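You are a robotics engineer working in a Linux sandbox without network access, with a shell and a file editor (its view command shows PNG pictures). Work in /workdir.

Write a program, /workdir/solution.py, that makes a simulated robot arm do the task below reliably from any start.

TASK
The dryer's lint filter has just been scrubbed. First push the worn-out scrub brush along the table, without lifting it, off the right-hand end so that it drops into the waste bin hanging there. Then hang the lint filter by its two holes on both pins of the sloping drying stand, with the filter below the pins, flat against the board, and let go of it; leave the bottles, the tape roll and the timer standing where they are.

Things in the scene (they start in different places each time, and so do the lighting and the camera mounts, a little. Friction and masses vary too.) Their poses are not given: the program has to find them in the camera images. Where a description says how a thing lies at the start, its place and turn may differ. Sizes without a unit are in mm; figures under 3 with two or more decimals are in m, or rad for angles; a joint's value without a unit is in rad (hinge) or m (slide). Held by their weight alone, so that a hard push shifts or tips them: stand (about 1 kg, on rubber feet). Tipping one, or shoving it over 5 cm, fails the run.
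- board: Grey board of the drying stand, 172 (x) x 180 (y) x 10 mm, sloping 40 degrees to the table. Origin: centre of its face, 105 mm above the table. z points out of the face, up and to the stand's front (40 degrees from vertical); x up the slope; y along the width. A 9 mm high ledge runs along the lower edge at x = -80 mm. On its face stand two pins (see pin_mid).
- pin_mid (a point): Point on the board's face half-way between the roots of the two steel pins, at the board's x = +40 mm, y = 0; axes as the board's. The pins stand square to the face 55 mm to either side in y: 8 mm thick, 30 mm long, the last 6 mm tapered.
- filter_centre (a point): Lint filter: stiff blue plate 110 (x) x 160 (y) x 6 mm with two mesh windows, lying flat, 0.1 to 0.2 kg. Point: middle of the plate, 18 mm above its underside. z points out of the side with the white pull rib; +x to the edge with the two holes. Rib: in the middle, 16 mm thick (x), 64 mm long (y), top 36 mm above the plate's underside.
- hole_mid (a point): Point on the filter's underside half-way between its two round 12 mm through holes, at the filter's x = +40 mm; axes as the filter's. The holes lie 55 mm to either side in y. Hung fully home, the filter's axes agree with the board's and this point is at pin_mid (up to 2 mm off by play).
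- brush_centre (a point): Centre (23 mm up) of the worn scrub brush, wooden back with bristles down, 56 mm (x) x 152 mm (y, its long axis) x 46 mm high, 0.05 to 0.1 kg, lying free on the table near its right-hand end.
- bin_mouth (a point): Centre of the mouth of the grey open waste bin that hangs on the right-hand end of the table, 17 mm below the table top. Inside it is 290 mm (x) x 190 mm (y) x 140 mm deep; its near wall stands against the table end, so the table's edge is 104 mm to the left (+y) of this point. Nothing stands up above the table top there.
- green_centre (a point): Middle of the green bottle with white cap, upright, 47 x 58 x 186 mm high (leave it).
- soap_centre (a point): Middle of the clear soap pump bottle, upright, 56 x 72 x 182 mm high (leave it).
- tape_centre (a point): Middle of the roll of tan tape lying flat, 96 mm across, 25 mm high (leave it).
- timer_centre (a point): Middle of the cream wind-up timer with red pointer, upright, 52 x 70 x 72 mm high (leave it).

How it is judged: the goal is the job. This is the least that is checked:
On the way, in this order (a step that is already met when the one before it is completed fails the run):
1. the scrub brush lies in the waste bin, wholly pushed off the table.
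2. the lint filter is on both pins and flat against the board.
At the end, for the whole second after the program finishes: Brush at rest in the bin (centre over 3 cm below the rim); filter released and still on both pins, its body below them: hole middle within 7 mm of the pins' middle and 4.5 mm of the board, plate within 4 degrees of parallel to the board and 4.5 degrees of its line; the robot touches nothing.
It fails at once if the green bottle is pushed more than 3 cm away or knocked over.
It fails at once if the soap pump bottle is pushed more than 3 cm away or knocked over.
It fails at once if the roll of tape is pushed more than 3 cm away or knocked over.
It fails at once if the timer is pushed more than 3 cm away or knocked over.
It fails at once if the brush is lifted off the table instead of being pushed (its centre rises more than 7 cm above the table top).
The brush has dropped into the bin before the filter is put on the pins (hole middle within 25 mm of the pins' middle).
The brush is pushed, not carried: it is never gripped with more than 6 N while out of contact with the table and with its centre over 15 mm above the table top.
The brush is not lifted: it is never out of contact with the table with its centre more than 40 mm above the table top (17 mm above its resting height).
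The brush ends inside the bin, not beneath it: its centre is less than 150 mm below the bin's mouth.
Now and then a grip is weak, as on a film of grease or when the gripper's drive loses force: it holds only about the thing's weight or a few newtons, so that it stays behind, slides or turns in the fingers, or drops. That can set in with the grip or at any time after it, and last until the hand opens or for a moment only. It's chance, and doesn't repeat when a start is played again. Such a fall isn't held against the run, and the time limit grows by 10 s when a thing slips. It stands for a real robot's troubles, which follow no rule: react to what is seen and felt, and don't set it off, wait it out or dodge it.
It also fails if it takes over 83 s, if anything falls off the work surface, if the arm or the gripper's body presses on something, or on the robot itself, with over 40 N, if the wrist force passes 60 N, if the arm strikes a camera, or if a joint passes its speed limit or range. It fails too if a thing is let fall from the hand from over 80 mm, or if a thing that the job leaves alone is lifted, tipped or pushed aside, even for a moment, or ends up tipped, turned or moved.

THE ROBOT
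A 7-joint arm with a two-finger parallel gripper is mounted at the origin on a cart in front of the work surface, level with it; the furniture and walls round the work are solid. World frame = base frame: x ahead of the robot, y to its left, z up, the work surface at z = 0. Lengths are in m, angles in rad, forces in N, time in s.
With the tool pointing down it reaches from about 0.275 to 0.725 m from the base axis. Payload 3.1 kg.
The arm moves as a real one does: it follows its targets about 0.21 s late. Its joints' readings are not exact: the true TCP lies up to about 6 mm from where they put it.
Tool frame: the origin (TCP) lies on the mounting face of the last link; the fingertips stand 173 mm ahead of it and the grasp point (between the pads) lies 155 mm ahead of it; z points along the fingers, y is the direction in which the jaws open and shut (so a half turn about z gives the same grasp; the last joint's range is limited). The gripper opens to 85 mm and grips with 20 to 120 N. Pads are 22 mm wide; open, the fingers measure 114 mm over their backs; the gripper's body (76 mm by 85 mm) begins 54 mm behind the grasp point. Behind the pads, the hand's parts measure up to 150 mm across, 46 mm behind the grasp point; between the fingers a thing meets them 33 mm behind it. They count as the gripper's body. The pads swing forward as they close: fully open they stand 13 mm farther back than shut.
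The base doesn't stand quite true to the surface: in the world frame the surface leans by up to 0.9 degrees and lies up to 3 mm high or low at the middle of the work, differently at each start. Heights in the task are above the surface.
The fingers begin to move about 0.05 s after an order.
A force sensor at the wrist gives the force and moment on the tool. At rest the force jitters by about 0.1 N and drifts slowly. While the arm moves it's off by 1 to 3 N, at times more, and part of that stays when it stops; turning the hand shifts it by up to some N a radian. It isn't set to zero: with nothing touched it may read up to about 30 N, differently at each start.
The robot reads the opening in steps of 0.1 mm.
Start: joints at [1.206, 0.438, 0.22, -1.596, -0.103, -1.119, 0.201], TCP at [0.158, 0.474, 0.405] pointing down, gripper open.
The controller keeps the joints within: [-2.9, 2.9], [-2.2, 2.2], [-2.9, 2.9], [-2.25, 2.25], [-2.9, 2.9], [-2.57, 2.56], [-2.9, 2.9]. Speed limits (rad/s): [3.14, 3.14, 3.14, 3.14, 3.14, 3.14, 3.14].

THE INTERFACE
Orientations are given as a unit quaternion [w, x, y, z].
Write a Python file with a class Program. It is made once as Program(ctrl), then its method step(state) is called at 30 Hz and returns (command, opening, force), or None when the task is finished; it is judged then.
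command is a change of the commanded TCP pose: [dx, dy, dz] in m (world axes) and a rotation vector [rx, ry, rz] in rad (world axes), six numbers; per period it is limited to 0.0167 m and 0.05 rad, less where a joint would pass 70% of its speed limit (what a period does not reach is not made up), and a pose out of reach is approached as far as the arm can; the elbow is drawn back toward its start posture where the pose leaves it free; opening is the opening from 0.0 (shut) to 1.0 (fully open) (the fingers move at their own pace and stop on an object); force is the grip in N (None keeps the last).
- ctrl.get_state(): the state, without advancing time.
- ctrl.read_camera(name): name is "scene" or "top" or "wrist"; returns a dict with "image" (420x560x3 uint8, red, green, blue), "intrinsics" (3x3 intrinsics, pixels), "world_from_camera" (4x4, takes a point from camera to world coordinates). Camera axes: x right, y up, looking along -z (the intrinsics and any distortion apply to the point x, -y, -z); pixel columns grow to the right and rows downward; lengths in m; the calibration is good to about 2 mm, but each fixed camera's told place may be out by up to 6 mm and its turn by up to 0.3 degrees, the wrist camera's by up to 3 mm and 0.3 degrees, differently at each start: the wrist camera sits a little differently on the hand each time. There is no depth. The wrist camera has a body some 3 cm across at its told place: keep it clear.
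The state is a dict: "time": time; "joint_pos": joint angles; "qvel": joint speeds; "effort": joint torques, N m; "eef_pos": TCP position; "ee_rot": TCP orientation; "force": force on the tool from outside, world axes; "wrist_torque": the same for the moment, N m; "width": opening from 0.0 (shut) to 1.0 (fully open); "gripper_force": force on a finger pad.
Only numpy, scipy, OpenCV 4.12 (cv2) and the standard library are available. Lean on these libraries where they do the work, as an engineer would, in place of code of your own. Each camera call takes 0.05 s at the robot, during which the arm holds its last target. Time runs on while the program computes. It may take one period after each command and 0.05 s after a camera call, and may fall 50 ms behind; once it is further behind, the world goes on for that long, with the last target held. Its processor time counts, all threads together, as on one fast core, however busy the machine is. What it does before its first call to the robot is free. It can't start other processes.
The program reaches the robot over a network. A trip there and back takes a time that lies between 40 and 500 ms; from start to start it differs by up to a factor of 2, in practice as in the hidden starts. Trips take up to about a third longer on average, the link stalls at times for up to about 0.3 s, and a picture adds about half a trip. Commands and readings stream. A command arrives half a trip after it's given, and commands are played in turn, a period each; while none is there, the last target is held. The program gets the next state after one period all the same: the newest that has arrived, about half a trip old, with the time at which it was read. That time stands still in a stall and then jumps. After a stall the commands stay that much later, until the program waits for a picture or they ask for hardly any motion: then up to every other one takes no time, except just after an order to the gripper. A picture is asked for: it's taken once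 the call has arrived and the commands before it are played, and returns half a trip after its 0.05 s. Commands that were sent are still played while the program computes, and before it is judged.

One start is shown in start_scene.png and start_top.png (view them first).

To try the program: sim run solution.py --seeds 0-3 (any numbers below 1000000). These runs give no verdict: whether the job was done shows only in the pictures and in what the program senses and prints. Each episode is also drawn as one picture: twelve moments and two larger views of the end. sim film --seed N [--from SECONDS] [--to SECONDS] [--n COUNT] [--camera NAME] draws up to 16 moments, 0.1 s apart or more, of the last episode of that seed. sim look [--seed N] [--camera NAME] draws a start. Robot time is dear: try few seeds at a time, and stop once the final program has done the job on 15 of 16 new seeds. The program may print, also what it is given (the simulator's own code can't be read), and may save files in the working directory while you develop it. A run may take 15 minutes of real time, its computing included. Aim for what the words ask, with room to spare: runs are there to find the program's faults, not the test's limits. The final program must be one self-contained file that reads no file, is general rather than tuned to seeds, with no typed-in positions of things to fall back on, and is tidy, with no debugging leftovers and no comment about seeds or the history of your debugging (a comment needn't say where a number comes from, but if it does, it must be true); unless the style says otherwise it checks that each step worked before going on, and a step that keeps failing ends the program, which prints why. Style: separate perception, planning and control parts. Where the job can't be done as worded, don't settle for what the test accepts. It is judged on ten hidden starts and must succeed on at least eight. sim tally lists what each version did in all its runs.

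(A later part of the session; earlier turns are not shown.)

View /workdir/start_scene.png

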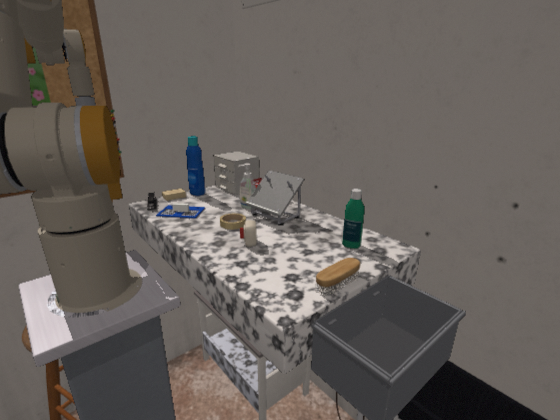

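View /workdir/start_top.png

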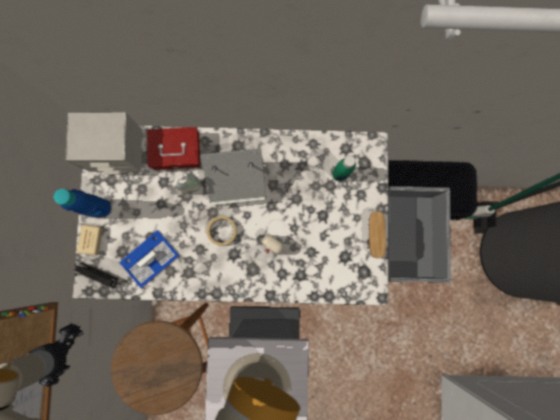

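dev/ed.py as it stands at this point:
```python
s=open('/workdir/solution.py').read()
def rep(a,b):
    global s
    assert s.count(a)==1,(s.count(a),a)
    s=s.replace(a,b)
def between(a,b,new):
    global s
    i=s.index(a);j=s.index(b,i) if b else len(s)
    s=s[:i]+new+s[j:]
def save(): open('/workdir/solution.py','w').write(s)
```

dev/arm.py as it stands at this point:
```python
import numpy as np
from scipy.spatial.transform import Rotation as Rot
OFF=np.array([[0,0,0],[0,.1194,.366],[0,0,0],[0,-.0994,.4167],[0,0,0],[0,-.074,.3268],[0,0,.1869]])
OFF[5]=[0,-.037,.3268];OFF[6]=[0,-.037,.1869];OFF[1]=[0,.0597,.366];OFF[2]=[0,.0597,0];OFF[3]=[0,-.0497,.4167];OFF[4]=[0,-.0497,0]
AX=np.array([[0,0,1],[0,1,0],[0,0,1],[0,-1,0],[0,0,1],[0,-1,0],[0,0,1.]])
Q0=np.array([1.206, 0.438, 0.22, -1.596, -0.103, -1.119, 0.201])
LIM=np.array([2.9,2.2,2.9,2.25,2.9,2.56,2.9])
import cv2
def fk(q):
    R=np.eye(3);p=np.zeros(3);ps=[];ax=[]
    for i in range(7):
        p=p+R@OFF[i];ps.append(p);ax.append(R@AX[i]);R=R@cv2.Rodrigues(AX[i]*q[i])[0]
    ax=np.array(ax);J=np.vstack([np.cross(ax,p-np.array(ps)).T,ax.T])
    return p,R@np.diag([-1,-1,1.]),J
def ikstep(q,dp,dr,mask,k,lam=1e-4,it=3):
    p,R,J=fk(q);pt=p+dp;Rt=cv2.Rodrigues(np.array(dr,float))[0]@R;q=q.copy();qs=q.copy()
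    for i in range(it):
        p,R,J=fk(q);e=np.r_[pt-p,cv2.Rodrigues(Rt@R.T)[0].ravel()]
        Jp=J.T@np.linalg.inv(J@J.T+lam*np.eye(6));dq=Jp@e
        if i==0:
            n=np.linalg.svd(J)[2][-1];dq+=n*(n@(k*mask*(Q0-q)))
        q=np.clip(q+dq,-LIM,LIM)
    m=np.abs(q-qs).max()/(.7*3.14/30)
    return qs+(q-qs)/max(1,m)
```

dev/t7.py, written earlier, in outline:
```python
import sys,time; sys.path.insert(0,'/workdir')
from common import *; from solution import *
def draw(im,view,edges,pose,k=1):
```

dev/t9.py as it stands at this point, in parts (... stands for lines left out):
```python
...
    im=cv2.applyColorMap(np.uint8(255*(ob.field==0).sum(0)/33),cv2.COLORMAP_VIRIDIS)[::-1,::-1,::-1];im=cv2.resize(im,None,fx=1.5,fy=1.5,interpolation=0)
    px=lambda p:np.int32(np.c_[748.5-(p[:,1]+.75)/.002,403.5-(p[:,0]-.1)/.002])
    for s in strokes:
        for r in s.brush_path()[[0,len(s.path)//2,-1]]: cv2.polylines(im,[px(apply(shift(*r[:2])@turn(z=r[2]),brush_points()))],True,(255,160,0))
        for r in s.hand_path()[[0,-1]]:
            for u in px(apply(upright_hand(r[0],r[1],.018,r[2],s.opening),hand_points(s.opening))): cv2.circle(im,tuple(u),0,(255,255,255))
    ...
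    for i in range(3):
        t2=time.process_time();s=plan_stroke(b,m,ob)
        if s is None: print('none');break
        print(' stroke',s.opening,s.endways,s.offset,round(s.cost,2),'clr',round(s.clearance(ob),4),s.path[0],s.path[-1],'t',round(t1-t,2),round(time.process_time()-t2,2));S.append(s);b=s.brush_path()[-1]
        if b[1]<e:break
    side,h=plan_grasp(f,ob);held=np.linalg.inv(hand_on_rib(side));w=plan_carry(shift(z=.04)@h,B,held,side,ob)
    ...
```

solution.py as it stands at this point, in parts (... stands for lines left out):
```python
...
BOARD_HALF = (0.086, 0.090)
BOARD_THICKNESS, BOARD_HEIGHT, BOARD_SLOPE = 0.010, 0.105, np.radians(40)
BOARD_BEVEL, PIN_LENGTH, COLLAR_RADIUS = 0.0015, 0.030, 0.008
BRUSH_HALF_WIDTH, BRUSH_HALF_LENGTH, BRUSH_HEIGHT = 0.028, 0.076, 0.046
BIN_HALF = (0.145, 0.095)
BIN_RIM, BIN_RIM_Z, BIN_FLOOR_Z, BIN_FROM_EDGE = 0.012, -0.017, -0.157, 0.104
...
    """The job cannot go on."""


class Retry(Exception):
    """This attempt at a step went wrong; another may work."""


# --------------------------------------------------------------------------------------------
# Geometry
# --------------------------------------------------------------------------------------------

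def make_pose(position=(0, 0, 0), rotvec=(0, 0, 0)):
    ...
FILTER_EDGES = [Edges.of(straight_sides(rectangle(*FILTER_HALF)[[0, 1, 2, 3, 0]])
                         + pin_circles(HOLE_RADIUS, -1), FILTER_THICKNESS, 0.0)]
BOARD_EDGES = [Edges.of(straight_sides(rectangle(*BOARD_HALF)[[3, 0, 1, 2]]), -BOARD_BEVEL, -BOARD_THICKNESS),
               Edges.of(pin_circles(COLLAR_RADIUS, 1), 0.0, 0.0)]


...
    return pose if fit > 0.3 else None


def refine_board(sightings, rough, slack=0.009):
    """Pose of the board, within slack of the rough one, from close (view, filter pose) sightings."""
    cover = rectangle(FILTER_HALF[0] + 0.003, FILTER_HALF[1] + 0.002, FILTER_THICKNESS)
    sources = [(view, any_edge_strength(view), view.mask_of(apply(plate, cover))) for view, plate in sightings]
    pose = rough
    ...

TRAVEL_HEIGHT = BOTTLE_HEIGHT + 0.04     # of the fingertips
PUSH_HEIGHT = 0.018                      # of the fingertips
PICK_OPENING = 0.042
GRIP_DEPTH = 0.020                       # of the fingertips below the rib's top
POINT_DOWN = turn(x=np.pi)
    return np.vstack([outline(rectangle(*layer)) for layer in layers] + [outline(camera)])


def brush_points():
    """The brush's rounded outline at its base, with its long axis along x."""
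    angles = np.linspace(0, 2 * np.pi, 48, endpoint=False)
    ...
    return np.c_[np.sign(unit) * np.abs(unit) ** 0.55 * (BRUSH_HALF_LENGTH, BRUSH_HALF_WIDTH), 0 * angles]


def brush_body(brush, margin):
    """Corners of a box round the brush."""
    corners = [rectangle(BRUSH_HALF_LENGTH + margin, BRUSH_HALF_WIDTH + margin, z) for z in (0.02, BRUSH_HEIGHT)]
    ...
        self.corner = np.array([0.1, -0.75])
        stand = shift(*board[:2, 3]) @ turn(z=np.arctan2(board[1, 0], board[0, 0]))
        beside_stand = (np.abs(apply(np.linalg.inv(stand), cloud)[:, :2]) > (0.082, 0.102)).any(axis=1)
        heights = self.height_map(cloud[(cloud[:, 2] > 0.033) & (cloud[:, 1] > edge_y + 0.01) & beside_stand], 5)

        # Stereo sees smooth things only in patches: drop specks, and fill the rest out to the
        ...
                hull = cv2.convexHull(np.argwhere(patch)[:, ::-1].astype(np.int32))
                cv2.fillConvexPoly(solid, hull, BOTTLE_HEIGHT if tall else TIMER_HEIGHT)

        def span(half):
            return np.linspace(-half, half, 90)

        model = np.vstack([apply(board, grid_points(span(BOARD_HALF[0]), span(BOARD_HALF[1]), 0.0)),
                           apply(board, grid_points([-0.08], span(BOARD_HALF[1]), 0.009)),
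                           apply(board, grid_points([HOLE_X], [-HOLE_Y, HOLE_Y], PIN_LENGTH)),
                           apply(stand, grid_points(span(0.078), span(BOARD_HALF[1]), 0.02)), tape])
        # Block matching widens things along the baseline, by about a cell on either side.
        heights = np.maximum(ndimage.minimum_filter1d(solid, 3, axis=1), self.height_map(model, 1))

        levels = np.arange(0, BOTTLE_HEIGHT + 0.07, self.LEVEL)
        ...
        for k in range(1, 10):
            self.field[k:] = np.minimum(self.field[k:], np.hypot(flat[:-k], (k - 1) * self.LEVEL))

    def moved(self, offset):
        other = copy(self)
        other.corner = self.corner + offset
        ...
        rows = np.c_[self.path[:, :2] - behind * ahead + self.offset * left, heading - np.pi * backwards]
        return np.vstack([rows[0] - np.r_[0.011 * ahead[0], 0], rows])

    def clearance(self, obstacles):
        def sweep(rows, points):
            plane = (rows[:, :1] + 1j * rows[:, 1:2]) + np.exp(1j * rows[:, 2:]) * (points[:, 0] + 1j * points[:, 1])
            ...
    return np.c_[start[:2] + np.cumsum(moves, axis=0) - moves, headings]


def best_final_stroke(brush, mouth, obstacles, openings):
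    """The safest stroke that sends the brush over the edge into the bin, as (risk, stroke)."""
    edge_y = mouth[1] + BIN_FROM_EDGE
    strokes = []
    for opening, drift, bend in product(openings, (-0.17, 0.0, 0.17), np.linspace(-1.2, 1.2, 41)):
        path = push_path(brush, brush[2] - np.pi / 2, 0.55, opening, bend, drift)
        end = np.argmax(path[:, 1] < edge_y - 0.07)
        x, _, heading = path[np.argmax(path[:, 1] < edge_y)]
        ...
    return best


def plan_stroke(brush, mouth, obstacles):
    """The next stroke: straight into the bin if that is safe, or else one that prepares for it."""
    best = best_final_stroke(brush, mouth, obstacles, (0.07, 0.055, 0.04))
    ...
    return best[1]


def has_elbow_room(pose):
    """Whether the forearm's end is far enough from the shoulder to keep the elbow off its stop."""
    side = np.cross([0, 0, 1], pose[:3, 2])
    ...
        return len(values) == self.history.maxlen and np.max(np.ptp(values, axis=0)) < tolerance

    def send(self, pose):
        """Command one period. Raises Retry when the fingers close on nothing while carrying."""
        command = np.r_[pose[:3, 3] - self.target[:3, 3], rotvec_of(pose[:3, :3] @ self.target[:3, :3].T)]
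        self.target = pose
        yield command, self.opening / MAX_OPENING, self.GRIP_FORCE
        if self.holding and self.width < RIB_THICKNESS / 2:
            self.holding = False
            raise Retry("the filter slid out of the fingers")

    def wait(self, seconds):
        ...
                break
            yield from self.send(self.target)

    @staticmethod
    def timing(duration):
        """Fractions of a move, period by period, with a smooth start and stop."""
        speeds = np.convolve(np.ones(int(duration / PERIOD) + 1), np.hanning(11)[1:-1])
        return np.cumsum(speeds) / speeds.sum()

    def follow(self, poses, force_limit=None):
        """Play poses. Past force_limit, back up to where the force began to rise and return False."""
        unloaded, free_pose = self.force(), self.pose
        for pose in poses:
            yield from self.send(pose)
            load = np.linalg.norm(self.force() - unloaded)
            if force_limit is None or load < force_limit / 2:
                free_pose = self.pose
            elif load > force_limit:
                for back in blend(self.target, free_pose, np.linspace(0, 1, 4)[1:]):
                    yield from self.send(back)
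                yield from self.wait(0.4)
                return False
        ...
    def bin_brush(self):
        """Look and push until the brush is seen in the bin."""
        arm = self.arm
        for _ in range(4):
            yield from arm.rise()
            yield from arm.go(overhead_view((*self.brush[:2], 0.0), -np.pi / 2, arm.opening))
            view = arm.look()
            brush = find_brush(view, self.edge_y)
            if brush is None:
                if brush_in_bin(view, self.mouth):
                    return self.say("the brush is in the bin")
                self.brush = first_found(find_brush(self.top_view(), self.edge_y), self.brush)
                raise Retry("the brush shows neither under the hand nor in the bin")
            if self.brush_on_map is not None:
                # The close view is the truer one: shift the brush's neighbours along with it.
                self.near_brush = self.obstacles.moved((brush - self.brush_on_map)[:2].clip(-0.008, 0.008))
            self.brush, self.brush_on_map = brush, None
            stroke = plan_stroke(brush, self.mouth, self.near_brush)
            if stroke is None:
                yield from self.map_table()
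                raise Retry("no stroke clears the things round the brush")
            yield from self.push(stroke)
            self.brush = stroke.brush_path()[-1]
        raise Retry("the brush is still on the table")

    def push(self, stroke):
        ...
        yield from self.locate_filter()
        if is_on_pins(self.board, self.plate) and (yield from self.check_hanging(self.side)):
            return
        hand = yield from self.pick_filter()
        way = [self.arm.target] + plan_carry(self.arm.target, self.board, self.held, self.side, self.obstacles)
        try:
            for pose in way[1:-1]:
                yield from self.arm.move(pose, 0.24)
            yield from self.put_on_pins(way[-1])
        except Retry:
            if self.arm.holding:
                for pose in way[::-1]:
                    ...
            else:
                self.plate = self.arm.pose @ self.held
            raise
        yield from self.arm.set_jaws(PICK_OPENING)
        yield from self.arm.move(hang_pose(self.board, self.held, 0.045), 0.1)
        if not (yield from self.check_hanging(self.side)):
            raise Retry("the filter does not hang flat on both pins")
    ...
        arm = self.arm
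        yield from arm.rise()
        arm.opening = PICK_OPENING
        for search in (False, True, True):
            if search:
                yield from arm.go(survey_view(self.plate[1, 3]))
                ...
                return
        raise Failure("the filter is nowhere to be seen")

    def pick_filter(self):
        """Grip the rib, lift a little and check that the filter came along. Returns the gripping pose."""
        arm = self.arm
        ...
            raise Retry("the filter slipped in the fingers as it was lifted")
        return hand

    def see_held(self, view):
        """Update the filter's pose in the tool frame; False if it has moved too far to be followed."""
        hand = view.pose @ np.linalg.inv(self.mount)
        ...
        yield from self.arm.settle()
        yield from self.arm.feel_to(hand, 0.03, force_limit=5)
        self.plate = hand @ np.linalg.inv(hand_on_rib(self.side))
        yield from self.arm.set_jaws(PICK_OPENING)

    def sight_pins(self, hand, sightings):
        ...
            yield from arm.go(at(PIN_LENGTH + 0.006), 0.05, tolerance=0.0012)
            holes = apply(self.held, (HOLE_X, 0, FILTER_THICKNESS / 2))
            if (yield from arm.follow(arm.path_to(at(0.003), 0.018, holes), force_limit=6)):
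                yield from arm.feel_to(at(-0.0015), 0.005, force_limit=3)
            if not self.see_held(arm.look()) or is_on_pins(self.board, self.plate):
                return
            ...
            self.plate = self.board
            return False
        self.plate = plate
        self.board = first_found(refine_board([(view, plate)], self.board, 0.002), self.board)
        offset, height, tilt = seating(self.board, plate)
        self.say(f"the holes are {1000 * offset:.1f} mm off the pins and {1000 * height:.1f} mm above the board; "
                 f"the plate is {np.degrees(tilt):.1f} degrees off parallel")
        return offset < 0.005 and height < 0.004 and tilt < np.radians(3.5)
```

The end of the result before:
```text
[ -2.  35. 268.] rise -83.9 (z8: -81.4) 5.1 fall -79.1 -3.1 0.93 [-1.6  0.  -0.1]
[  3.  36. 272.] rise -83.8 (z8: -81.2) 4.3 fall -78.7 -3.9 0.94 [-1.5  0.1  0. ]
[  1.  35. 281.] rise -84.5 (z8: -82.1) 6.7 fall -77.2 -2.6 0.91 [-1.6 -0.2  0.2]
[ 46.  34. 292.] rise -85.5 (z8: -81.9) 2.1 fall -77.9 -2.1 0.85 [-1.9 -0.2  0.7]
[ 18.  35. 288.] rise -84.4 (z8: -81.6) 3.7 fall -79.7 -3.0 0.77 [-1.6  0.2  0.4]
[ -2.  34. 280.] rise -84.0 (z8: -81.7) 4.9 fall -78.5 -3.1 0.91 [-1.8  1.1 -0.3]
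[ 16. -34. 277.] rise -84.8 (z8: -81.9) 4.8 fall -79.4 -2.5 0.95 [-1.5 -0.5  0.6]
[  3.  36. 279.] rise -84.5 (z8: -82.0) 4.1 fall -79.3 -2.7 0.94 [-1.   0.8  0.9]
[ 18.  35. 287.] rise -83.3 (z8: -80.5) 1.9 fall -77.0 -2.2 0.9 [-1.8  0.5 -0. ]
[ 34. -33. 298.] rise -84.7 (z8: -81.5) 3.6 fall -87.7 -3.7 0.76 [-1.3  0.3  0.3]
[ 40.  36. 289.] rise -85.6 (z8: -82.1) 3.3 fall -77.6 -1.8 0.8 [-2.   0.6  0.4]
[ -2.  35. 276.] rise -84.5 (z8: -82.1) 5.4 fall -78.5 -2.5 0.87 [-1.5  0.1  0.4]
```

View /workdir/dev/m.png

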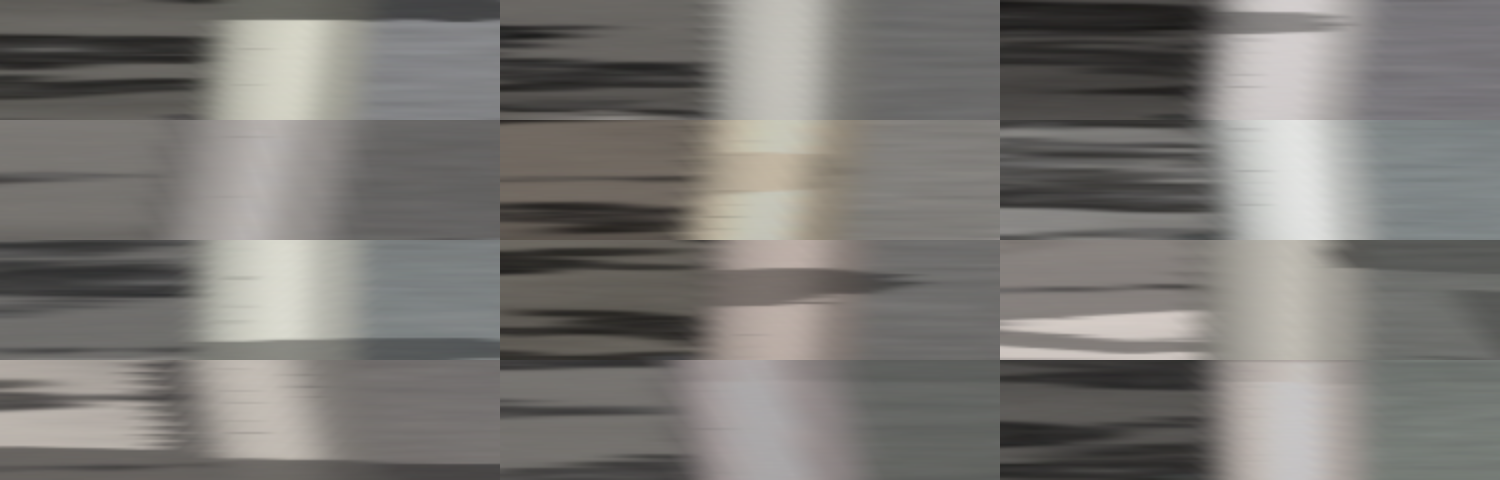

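```bash
cd /workdir/dev; python3 - <<'E'
from ed import *
rep('''               Edges.of(pin_circles(COLLAR_RADIUS, 1), 0.0, 0.0)]''','''               Edges.of(pin_circles(COLLAR_RADIUS, 1), 0.0, 0.0),
               Edges.of(straight_sides(grid_points([LEDGE_X - 0.0017], [-0.088, 0.088], 0.0)), 0.008, 0.008),
               Edges.of(straight_sides(grid_points([LEDGE_X + 0.0017], [0.088, -0.088], 0.0)), 0.0, 0.0)]''')
rep('BRUSH_HALF_WIDTH, BRUSH_HALF_LENGTH, BRUSH_HEIGHT =','LEDGE_X, LEDGE_HEIGHT = -0.080, 0.009\nBRUSH_HALF_WIDTH, BRUSH_HALF_LENGTH, BRUSH_HEIGHT =')
rep('grid_points([-0.08], span(BOARD_HALF[1]), 0.009)','grid_points([LEDGE_X], span(BOARD_HALF[1]), LEDGE_HEIGHT)')
between('        heights = self.height_map(cloud[','        def span(half)','''        seen = self.height_map(cloud[(cloud[:, 2] > 0.033) & (cloud[:, 1] > edge_y + 0.01) & beside_stand], 5)

''')
rep('''        # Block matching widens things along the baseline, by about a cell on either side.
        heights = np.maximum(ndimage.minimum_filter1d(solid, 3, axis=1), self.height_map(model, 1))''','''        heights = np.maximum(self.solidify(seen), self.height_map(model, 1))''')
rep('''    def moved(self''','''    @staticmethod
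    def solidify(heights):
        """Stereo sees smooth things in patches: drop specks, and fill the rest out to a timer or a bottle."""
        labels, count = ndimage.label(ndimage.binary_dilation(heights > 0, iterations=3))
        labels *= heights > 0
        area, tall_area = (np.bincount(labels[heights > z], minlength=count + 1) for z in (0, TIMER_HEIGHT + 0.025))

        def filled(chosen, margin):
            disc = cv2.getStructuringElement(cv2.MORPH_ELLIPSE, (25, 25))
            closed = cv2.morphologyEx(chosen[labels].astype(np.uint8), cv2.MORPH_CLOSE, disc)
            return cv2.dilate(closed, cv2.getStructuringElement(cv2.MORPH_ELLIPSE, (2 * margin + 1,) * 2))

        # Block matching widens things along the baseline by about a cell; a bottle's far side is unseen.
        low = ndimage.minimum_filter1d(filled(area >= 16, 0), 3, axis=1)
        return np.maximum(TIMER_HEIGHT * low, BOTTLE_HEIGHT * filled((area >= 16) & (tall_area >= 8), 1))

    def moved(self''')
between('    def clearance(self, obstacles)','def best_final_stroke','''    def clearances(self, obstacles):
        """Least room at the start of the stroke, and further on."""
        def sweep(rows, points):
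            plane = (rows[:, :1] + 1j * rows[:, 1:2]) + np.exp(1j * rows[:, 2:]) * (points[:, 0] + 1j * points[:, 1])
            return np.dstack([plane.real, plane.imag, np.broadcast_to(points[:, 2], plane.shape)])

        hand = apply(upright_hand(0, 0, PUSH_HEIGHT, 0, self.opening), hand_points(self.opening))
        hand, brush = sweep(self.hand_path(), hand), sweep(self.brush_path(), BRUSH_OUTLINE)
        return np.array([min(map(obstacles.clearance, parts))
                         for parts in ((hand[:4], brush[2:3]), (hand[4:], brush[3:]))])

    def risk(self, obstacles):
        """The cost with a penalty for coming close to anything; the brush strays more further on."""
        room = self.clearances(obstacles)
        shortfall = np.maximum(0.0, (0.018, 0.028) - room) / (0.006, 0.010)
        return self.cost + shortfall @ shortfall if room.min() > 0.002 else np.inf


def push_path(start, heading, length, bend=0.0, lever=0.04, drift=0.0):
    """The brush's way when it is turned by bend, as fast as a push at that lever from its centre
    turns it, while it moves at the angle drift to its heading."""
    step = 0.008
    radius = BRUSH_FRICTION_RADIUS ** 2 / lever
    headings = heading + np.sign(bend) * np.minimum(abs(bend), np.arange(0, length + step / 2, step) / radius)
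    moves = step * np.c_[np.cos(headings + drift), np.sin(headings + drift)]
    return np.c_[start[:2] + np.cumsum(moves, axis=0) - moves, headings]


''')
rep('0.55, opening, bend, drift)','0.55, bend, opening / 2 + 0.007, drift)')
between('def plan_stroke','def has_elbow_room','''def short_strokes(brush):
    """Strokes that only move the brush to a better place: endways, square on, or swinging it about one end."""
    square = brush[2] - np.pi / 2
    for back, length in product((0, np.pi), (0.04, 0.07, 0.10, 0.13)):
        yield Stroke(push_path(brush, brush[2] + back, length), 0.024, endways=True, cost=2.5)
    for opening, bend in product((0.016, 0.03, 0.045), (-0.4, 0, 0.4)):
        yield Stroke(push_path(brush, square, 0.056, bend, opening / 2 + 0.007), opening, cost=2.5 + 0.01 / opening)
    for offset, length in product((-0.045, -0.035, -0.025, -0.015, 0.015, 0.025, 0.035, 0.045), (0.032, 0.056)):
        path = push_path(brush, square, length, -0.7 * np.sign(offset), abs(offset))
        yield Stroke(path, 0.016, offset=offset, cost=3.2)


def plan_stroke(brush, mouth, obstacles):
    """The next stroke: straight into the bin if that is safe, or else one that prepares for it."""
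    best = best_final_stroke(brush, mouth, obstacles, (0.07, 0.055, 0.04))
    options = [(stroke.risk(obstacles), stroke) for stroke in short_strokes(brush)
               if stroke.cost < best[0] and stroke.path[-1, 1] > mouth[1] + BIN_FROM_EDGE + 0.035]
    for risk, stroke in sorted(options, key=lambda pair: pair[0]):
        if risk >= best[0]:
            break
        after = stroke.brush_path()[-1]
        after[2] = wrap(2 * after[2]) / 2
        further = 14 + 40 * abs(after[0] - mouth[0]) + 3 * abs(after[2]) - 100 * stroke.clearances(obstacles)[1]
        total = risk + min(further, best_final_stroke(after, mouth, obstacles, (0.07, 0.045))[0])
        best = min(best, (total, stroke), key=lambda pair: pair[0])
    return best[1]


''')
between('def brush_points','def brush_body','''def rounded_outline(half_x, half_y):
    angles = np.linspace(0, 2 * np.pi, 48, endpoint=False)
    unit = np.c_[np.cos(angles), np.sin(angles)]
    return np.c_[np.sign(unit) * np.abs(unit) ** 0.55 * (half_x, half_y), 0 * angles]


BRUSH_OUTLINE = rounded_outline(BRUSH_HALF_LENGTH, BRUSH_HALF_WIDTH)


''')
rep('PICK_OPENING = 0.042','BRUSH_FRICTION_RADIUS = 0.057            # lever of the table\'s friction against turning\nPICK_OPENING = 0.042')
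# recovery bookkeeping
rep('''class Retry(Exception):
    """This attempt at a step went wrong; another may work."""
''','''class Retry(Exception):
    """This attempt at a step went wrong; another may work."""


class Dropped(Retry):
    """The fingers have lost the filter."""
''')
rep('Raises Retry when','Raises Dropped when');rep('raise Retry("the filter slid','raise Dropped("the filter slid')
between('        hand = yield from self.pick_filter()','        yield from self.arm.set_jaws(PICK_OPENING)\n        yield from self.arm.move(hang','''        try:
            hand = yield from self.pick_filter()
            yield from self.carry_filter(hand)
        except Dropped:
            self.plate = self.arm.pose @ self.held
            raise
''')
rep('''    def see_held(self''','''    def carry_filter(self, hand):
        """Take the filter onto the pins; if that fails, take it back to where the hand gripped it."""
        way = [self.arm.target] + plan_carry(self.arm.target, self.board, self.held, self.side, self.obstacles)
        try:
            for pose in way[1:-1]:
                yield from self.arm.move(pose, 0.24)
            yield from self.put_on_pins(way[-1])
        except Retry:
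            if self.arm.holding:
                yield from self.arm.wait(0.3)
                for pose in way[::-1]:
                    yield from self.arm.move(pose, 0.2)
                yield from self.put_down(hand)
            raise

    def see_held(self''')
between('        for search in (False','    def pick_filter','''        for _ in range(4):
            yield from arm.go(self.view_of_filter(), tolerance=0.005)
            view = arm.look()
            plate = find_filter(view)
            if plate is None:
                yield from arm.go(survey_view(self.plate[1, 3]))
                view = arm.look()
                self.plate = first_found(find_filter(view), spot_filter(view), spot_filter(self.top_view()), self.plate)
            elif not shows_rib(view, plate):
                raise Failure("the filter lies on its back and cannot be gripped")
            else:
                self.plate = plate
                if np.linalg.norm(plate[:3, 3] - view.centre) < 0.40:
                    return
        raise Failure("the filter is nowhere to be seen")

    def view_of_filter(self):
        yaw = split_attitude(plan_grasp(self.plate, self.obstacles)[1])[3]
        return overhead_view(self.plate[:3, 3].clip(None, (1, 1, BOARD_HEIGHT)), yaw, PICK_OPENING)

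''')
rep('at(-0.0015)','at(-0.004)')
rep('refine_board([(view, plate)], self.board, 0.002)','refine_board([(view, plate)], self.board)')
rep('height < 0.004 and','abs(height) < 0.004 and')
rep('''def refine_board(sightings, rough, slack=0.009):
    """Pose of the board, within slack of the rough one, from close (view, filter pose) sightings."""
''','''def refine_board(sightings, rough):
    """Pose of the board, near the rough one, from close (view, pose of the filter in it) sightings."""
    slack = 0.01
''')
save()
E
sed -i 's/round(s.clearance(ob),4)/s.clearances(ob)/; s/brush_points()/BRUSH_OUTLINE/' t9.py
cat > t14.py <<'E'
from t7 import *
def hand(st): return make_pose(st['eef_pos'],Rotation.from_quat(st['ee_rot'],scalar_first=True).as_rotvec())
def f(T): return '%s'%(np.round(T[:3,3]*1000,1))
for d in load(sys.argv[1]):
    if 'done' not in d['msgs'][-1][1]: continue
    P=d['pics'][-4:];V=[View(p,p['st']['width']*.085) for p in P]
    V0=[View(p,.085) for p in d['pics'][1:5]];ig=[filter_body(shift(0,0,-9),0)];B=find_board(np.vstack([stereo_cloud(*V0[:2],ig),stereo_cloud(*V0[2:],ig)]),V0+[View(d['pics'][0])])
    H=[hand(p['st']) for p in P];side=1 if H[0][1,0]>0 else -1
    F=[track_filter(v,h@np.linalg.inv(hand_on_rib(side))) for v,h in zip(V[:3],H)]+[find_filter(V[3])]
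    BA=refine_board([(V[0],F[0])],B);BB=refine_board(list(zip(V[:2],F[:2])),BA);B1=refine_board([(V[1],F[1])],BB);B3=refine_board([(V[3],F[3])],BB)
    print('survey',f(relative(BB,B)),'A',f(relative(BB,BA)),'B',f(relative(BB,B1)),'chk',f(relative(BB,B3)),np.degrees(rotvec_of(relative(BB,B3)))[2].round(2),'hung',f(relative(B3,F[3])),'seat',np.round(1000*seating(BB,F[2])[1],1))
E
cat > t15.py <<'E'
from t9 import *
from scipy.spatial.distance import cdist
rng=np.random.default_rng(int(sys.argv[1]));U=rng.uniform;ims=[];res=[]
def box(x,y,a,hx,hy,z): return apply(shift(x,y)@turn(z=a),grid_points(np.linspace(-hx,hx,45),np.linspace(-hy,hy,45),z))
def ell(x,y,a,hx,hy,z):
    p=box(0,0,0,hx,hy,z);return apply(shift(x,y)@turn(z=a),p[(p[:,0]/hx)**2+(p[:,1]/hy)**2<1.05])
while len(res)<int(sys.argv[2]):
    st=(U(.535,.685),U(-.08,.07),U(-.3,.3));b=np.array([U(.35,.55),U(-.32,-.135),U(-.66,.66)])
    S=box(*st,.07,.09,0);T=box(U(.39,.53),U(-.16,-.02),U(-.5,.5),.022,.038,.07);G=ell(U(.64,.74),U(-.38,-.2),U(-1,1),.028,.036,.18);Bp=apply(shift(*b[:2])@turn(z=b[2]),BRUSH_OUTLINE)
    gap=lambda p,q:cdist(p[::3,:2],q[::3,:2]).min()
    g=min(gap(Bp,S),gap(Bp,T),gap(Bp,G))
    if g<.02 or g>.05 or min(gap(S,T),gap(S,G))<.02: continue
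    m=np.array([U(.455,.53),-.514,-.017]);ob=Obstacles(np.vstack([T,G]),board_pose(*st),np.zeros((0,3)),-.41);L=[];t=time.process_time()
    for i in range(6):
        s=plan_stroke(b,m,ob)
        if s is None:break
        L.append(s);b=s.brush_path()[-1];b[2]=wrap(2*b[2])/2
        if b[1]<-.41:break
    ok=b[1]<-.41;c=min([s.clearances(ob).min() for s in L]+[1]);res.append((ok,len(L),c,g,time.process_time()-t))
    if not ok or len(L)>2 or c<.006: ims.append(plot(ob,L,[m+rectangle(*BIN_HALF),Bp])[:,250:]);print(res[-1])
r=np.array(res);print(r[:,0].mean(),np.bincount(r[:,1].astype(int)),np.percentile(r[:,2],[5,25,50]),r[:,4].max())
if ims: grid(ims[:20],5,f'/workdir/dev/s{sys.argv[1]}.png')
E
export OMP_NUM_THREADS=1 OPENBLAS_NUM_THREADS=1; python3 t14.py 'r[1234]_*' > o1 & python3 t9.py 'r[34]_*' >o2 & python3 t15.py 1 120; wait; cat o1; grep -v board o2
```

View /workdir/dev/s1.png

View /workdir/dev/m.png

```text
(np.True_, 2, np.float32(0.0042), np.float64(0.023137462371717526), 0.8363635079999998)
(np.True_, 2, np.float32(0.003), np.float64(0.020295728977340593), 0.9010137900000004)
(np.True_, 2, np.float32(0.003), np.float64(0.03183140988771321), 0.36606287600000087)
(np.True_, 3, np.float32(0.006), np.float64(0.02338372494215414), 1.1380324229999985)
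(np.True_, 3, np.float32(0.0084), np.float64(0.025682434217136212), 2.945735976000009)
(np.True_, 2, np.float32(0.003), np.float64(0.020789781113812883), 2.2467674850000066)
(np.True_, 2, np.float32(0.0042), np.float64(0.021790477606214984), 1.3762639239999999)
(np.True_, 2, np.float32(0.003), np.float64(0.030571472725287468), 1.801381575000022)
1.0 [ 0 70 48  2] [0.006 0.012 0.016] 2.945735976000009
survey [2.2 3.9 3.8] A [0.  0.1 0.1] B [ 1.1 -9.6 -2.2] chk [ 0.1  0.1 -0.6] 0.09 hung [-1.6  0.1 -0.6] seat -1.1
survey [-2.8  3.8  4.4] A [ 0.1 -0.4  0.2] B [-0.2  0.2 -0.2] chk [ 2.9  0.3 -2.9] 0.09 hung [-1.5  0.1 -0.2] seat -3.3
survey [1.4 6.9 1.5] A [-0.1  0.1 -0.2] B [  4.3   0.3 -10. ] chk [ 2.5  0.5 -3.1] -0.24 hung [-1.7 -0.2  0.4] seat -2.5
survey [2.9 1.3 3.3] A [0.  0.5 0.2] B [-0.1 -0.3 -0. ] chk [ 0.4  0.8 -1.3] 0.17 hung [-1.9 -0.   1.1] seat 2.1
survey [3.4 4.1 2. ] A [ 0.8  0.6 -2.1] B [-0.1 -5.1 -0.3] chk [ 2.2  1.  -3.7] -0.06 hung [-1.4  0.3 -0.3] seat -3.9
survey [ 1.4  5.5 -1.2] A [-0.2  0.1 -0.1] B [  4.3   0.8 -10. ] chk [-0.2  0.4 -0.1] -0.11 hung [-2.1  0.9  0. ] seat 1.2
survey [-0.1  1.  11.7] A [-1.6 -0.3  5.6] B [-0.2  0.1 -0.1] chk [-0.5  0.1  6. ] -0.05 hung [-1.3 -0.5  0.4] seat 6.5
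survey [1.4 7.6 6.3] A [-1.2 -0.5  0.3] B [ 2.6  0.5 -6.1] chk [ 1.5 -1.2 -1.4] 0.09 hung [-0.9  1.   0.2] seat -1.3
survey [-2.8  1.9  4.7] A [ 0.1  0.3 -0.8] B [ 2.4  0.3 -5.2] chk [ 0.8  0.1 -0.4] 0.15 hung [-2.   0.3  1.3] seat 0.6
survey [-4.4  0.7  4.1] A [ 0.8 -1.  -2.9] B [ 0.8 -0.1 -2.4] chk [ 1.9 -1.2 -5.7] -0.3 hung [-1.2  0.1  0.7] seat 12.3
survey [1.9 5.9 5.2] A [ 0.   0.1 -0.9] B [ 0.2 -0.   0.1] chk [-0.2 -0.4  1.1] -0.06 hung [-1.9  0.5  0.6] seat 1.2
survey [1.8 3.1 6.2] A [-0.2  0.1 -0.4] B [0.  0.  0.3] chk [ 1.1  0.  -0.5] 0.35 hung [-1.7  0.1  0.4] seat 0.1
 stroke 0.07 False 0.0 0.07 clr [0.015 0.039] [ 0.466 -0.259 -1.423] [ 0.486 -0.483 -1.483] t 0.63 0.05
 stroke 0.07 False 0.0 0.04 clr [0.049 0.06 ] [ 0.461 -0.257 -1.5  ] [ 0.477 -0.489 -1.5  ] t 0.54 0.04
 stroke 0.04 False 0.0 1.65 clr [0.003 0.022] [ 0.535 -0.154 -1.034] [ 0.481 -0.481 -1.634] t 0.49 0.79
 stroke 0.07 False 0.0 0.13 clr [0.022 0.058] [ 0.434 -0.186 -1.431] [ 0.458 -0.489 -1.491] t 0.53 0.04
 stroke 0.016 False -0.015 3.2 clr [0.016 0.031] [ 0.537 -0.168 -1.606] [ 0.541 -0.224 -1.347] t 0.58 0.87
 stroke 0.07 False 0.0 0.44 clr [0.03 0.06] [ 0.541 -0.224 -1.347] [ 0.495 -0.484 -1.587] t 0.58 0.04
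 stroke 0.055 False 0.0 0.82 clr [0.014 0.041] [ 0.445 -0.226 -0.982] [ 0.499 -0.483 -1.402] t 0.56 0.09
 stroke 0.024 True 0.0 2.5 clr [0.021 0.019] [ 0.514 -0.208 -0.045] [ 0.554 -0.21  -0.045] t 0.52 0.97
 stroke 0.024 True 0.0 2.5 clr [0.007 0.003] [ 0.554 -0.21  -0.045] [ 0.594 -0.212 -0.045] t 0.52 0.58
none
 stroke 0.07 False 0.0 0.35 clr [0.06 0.06] [ 0.453 -0.257 -1.375] [ 0.513 -0.489 -1.315] t 0.56 0.04
```

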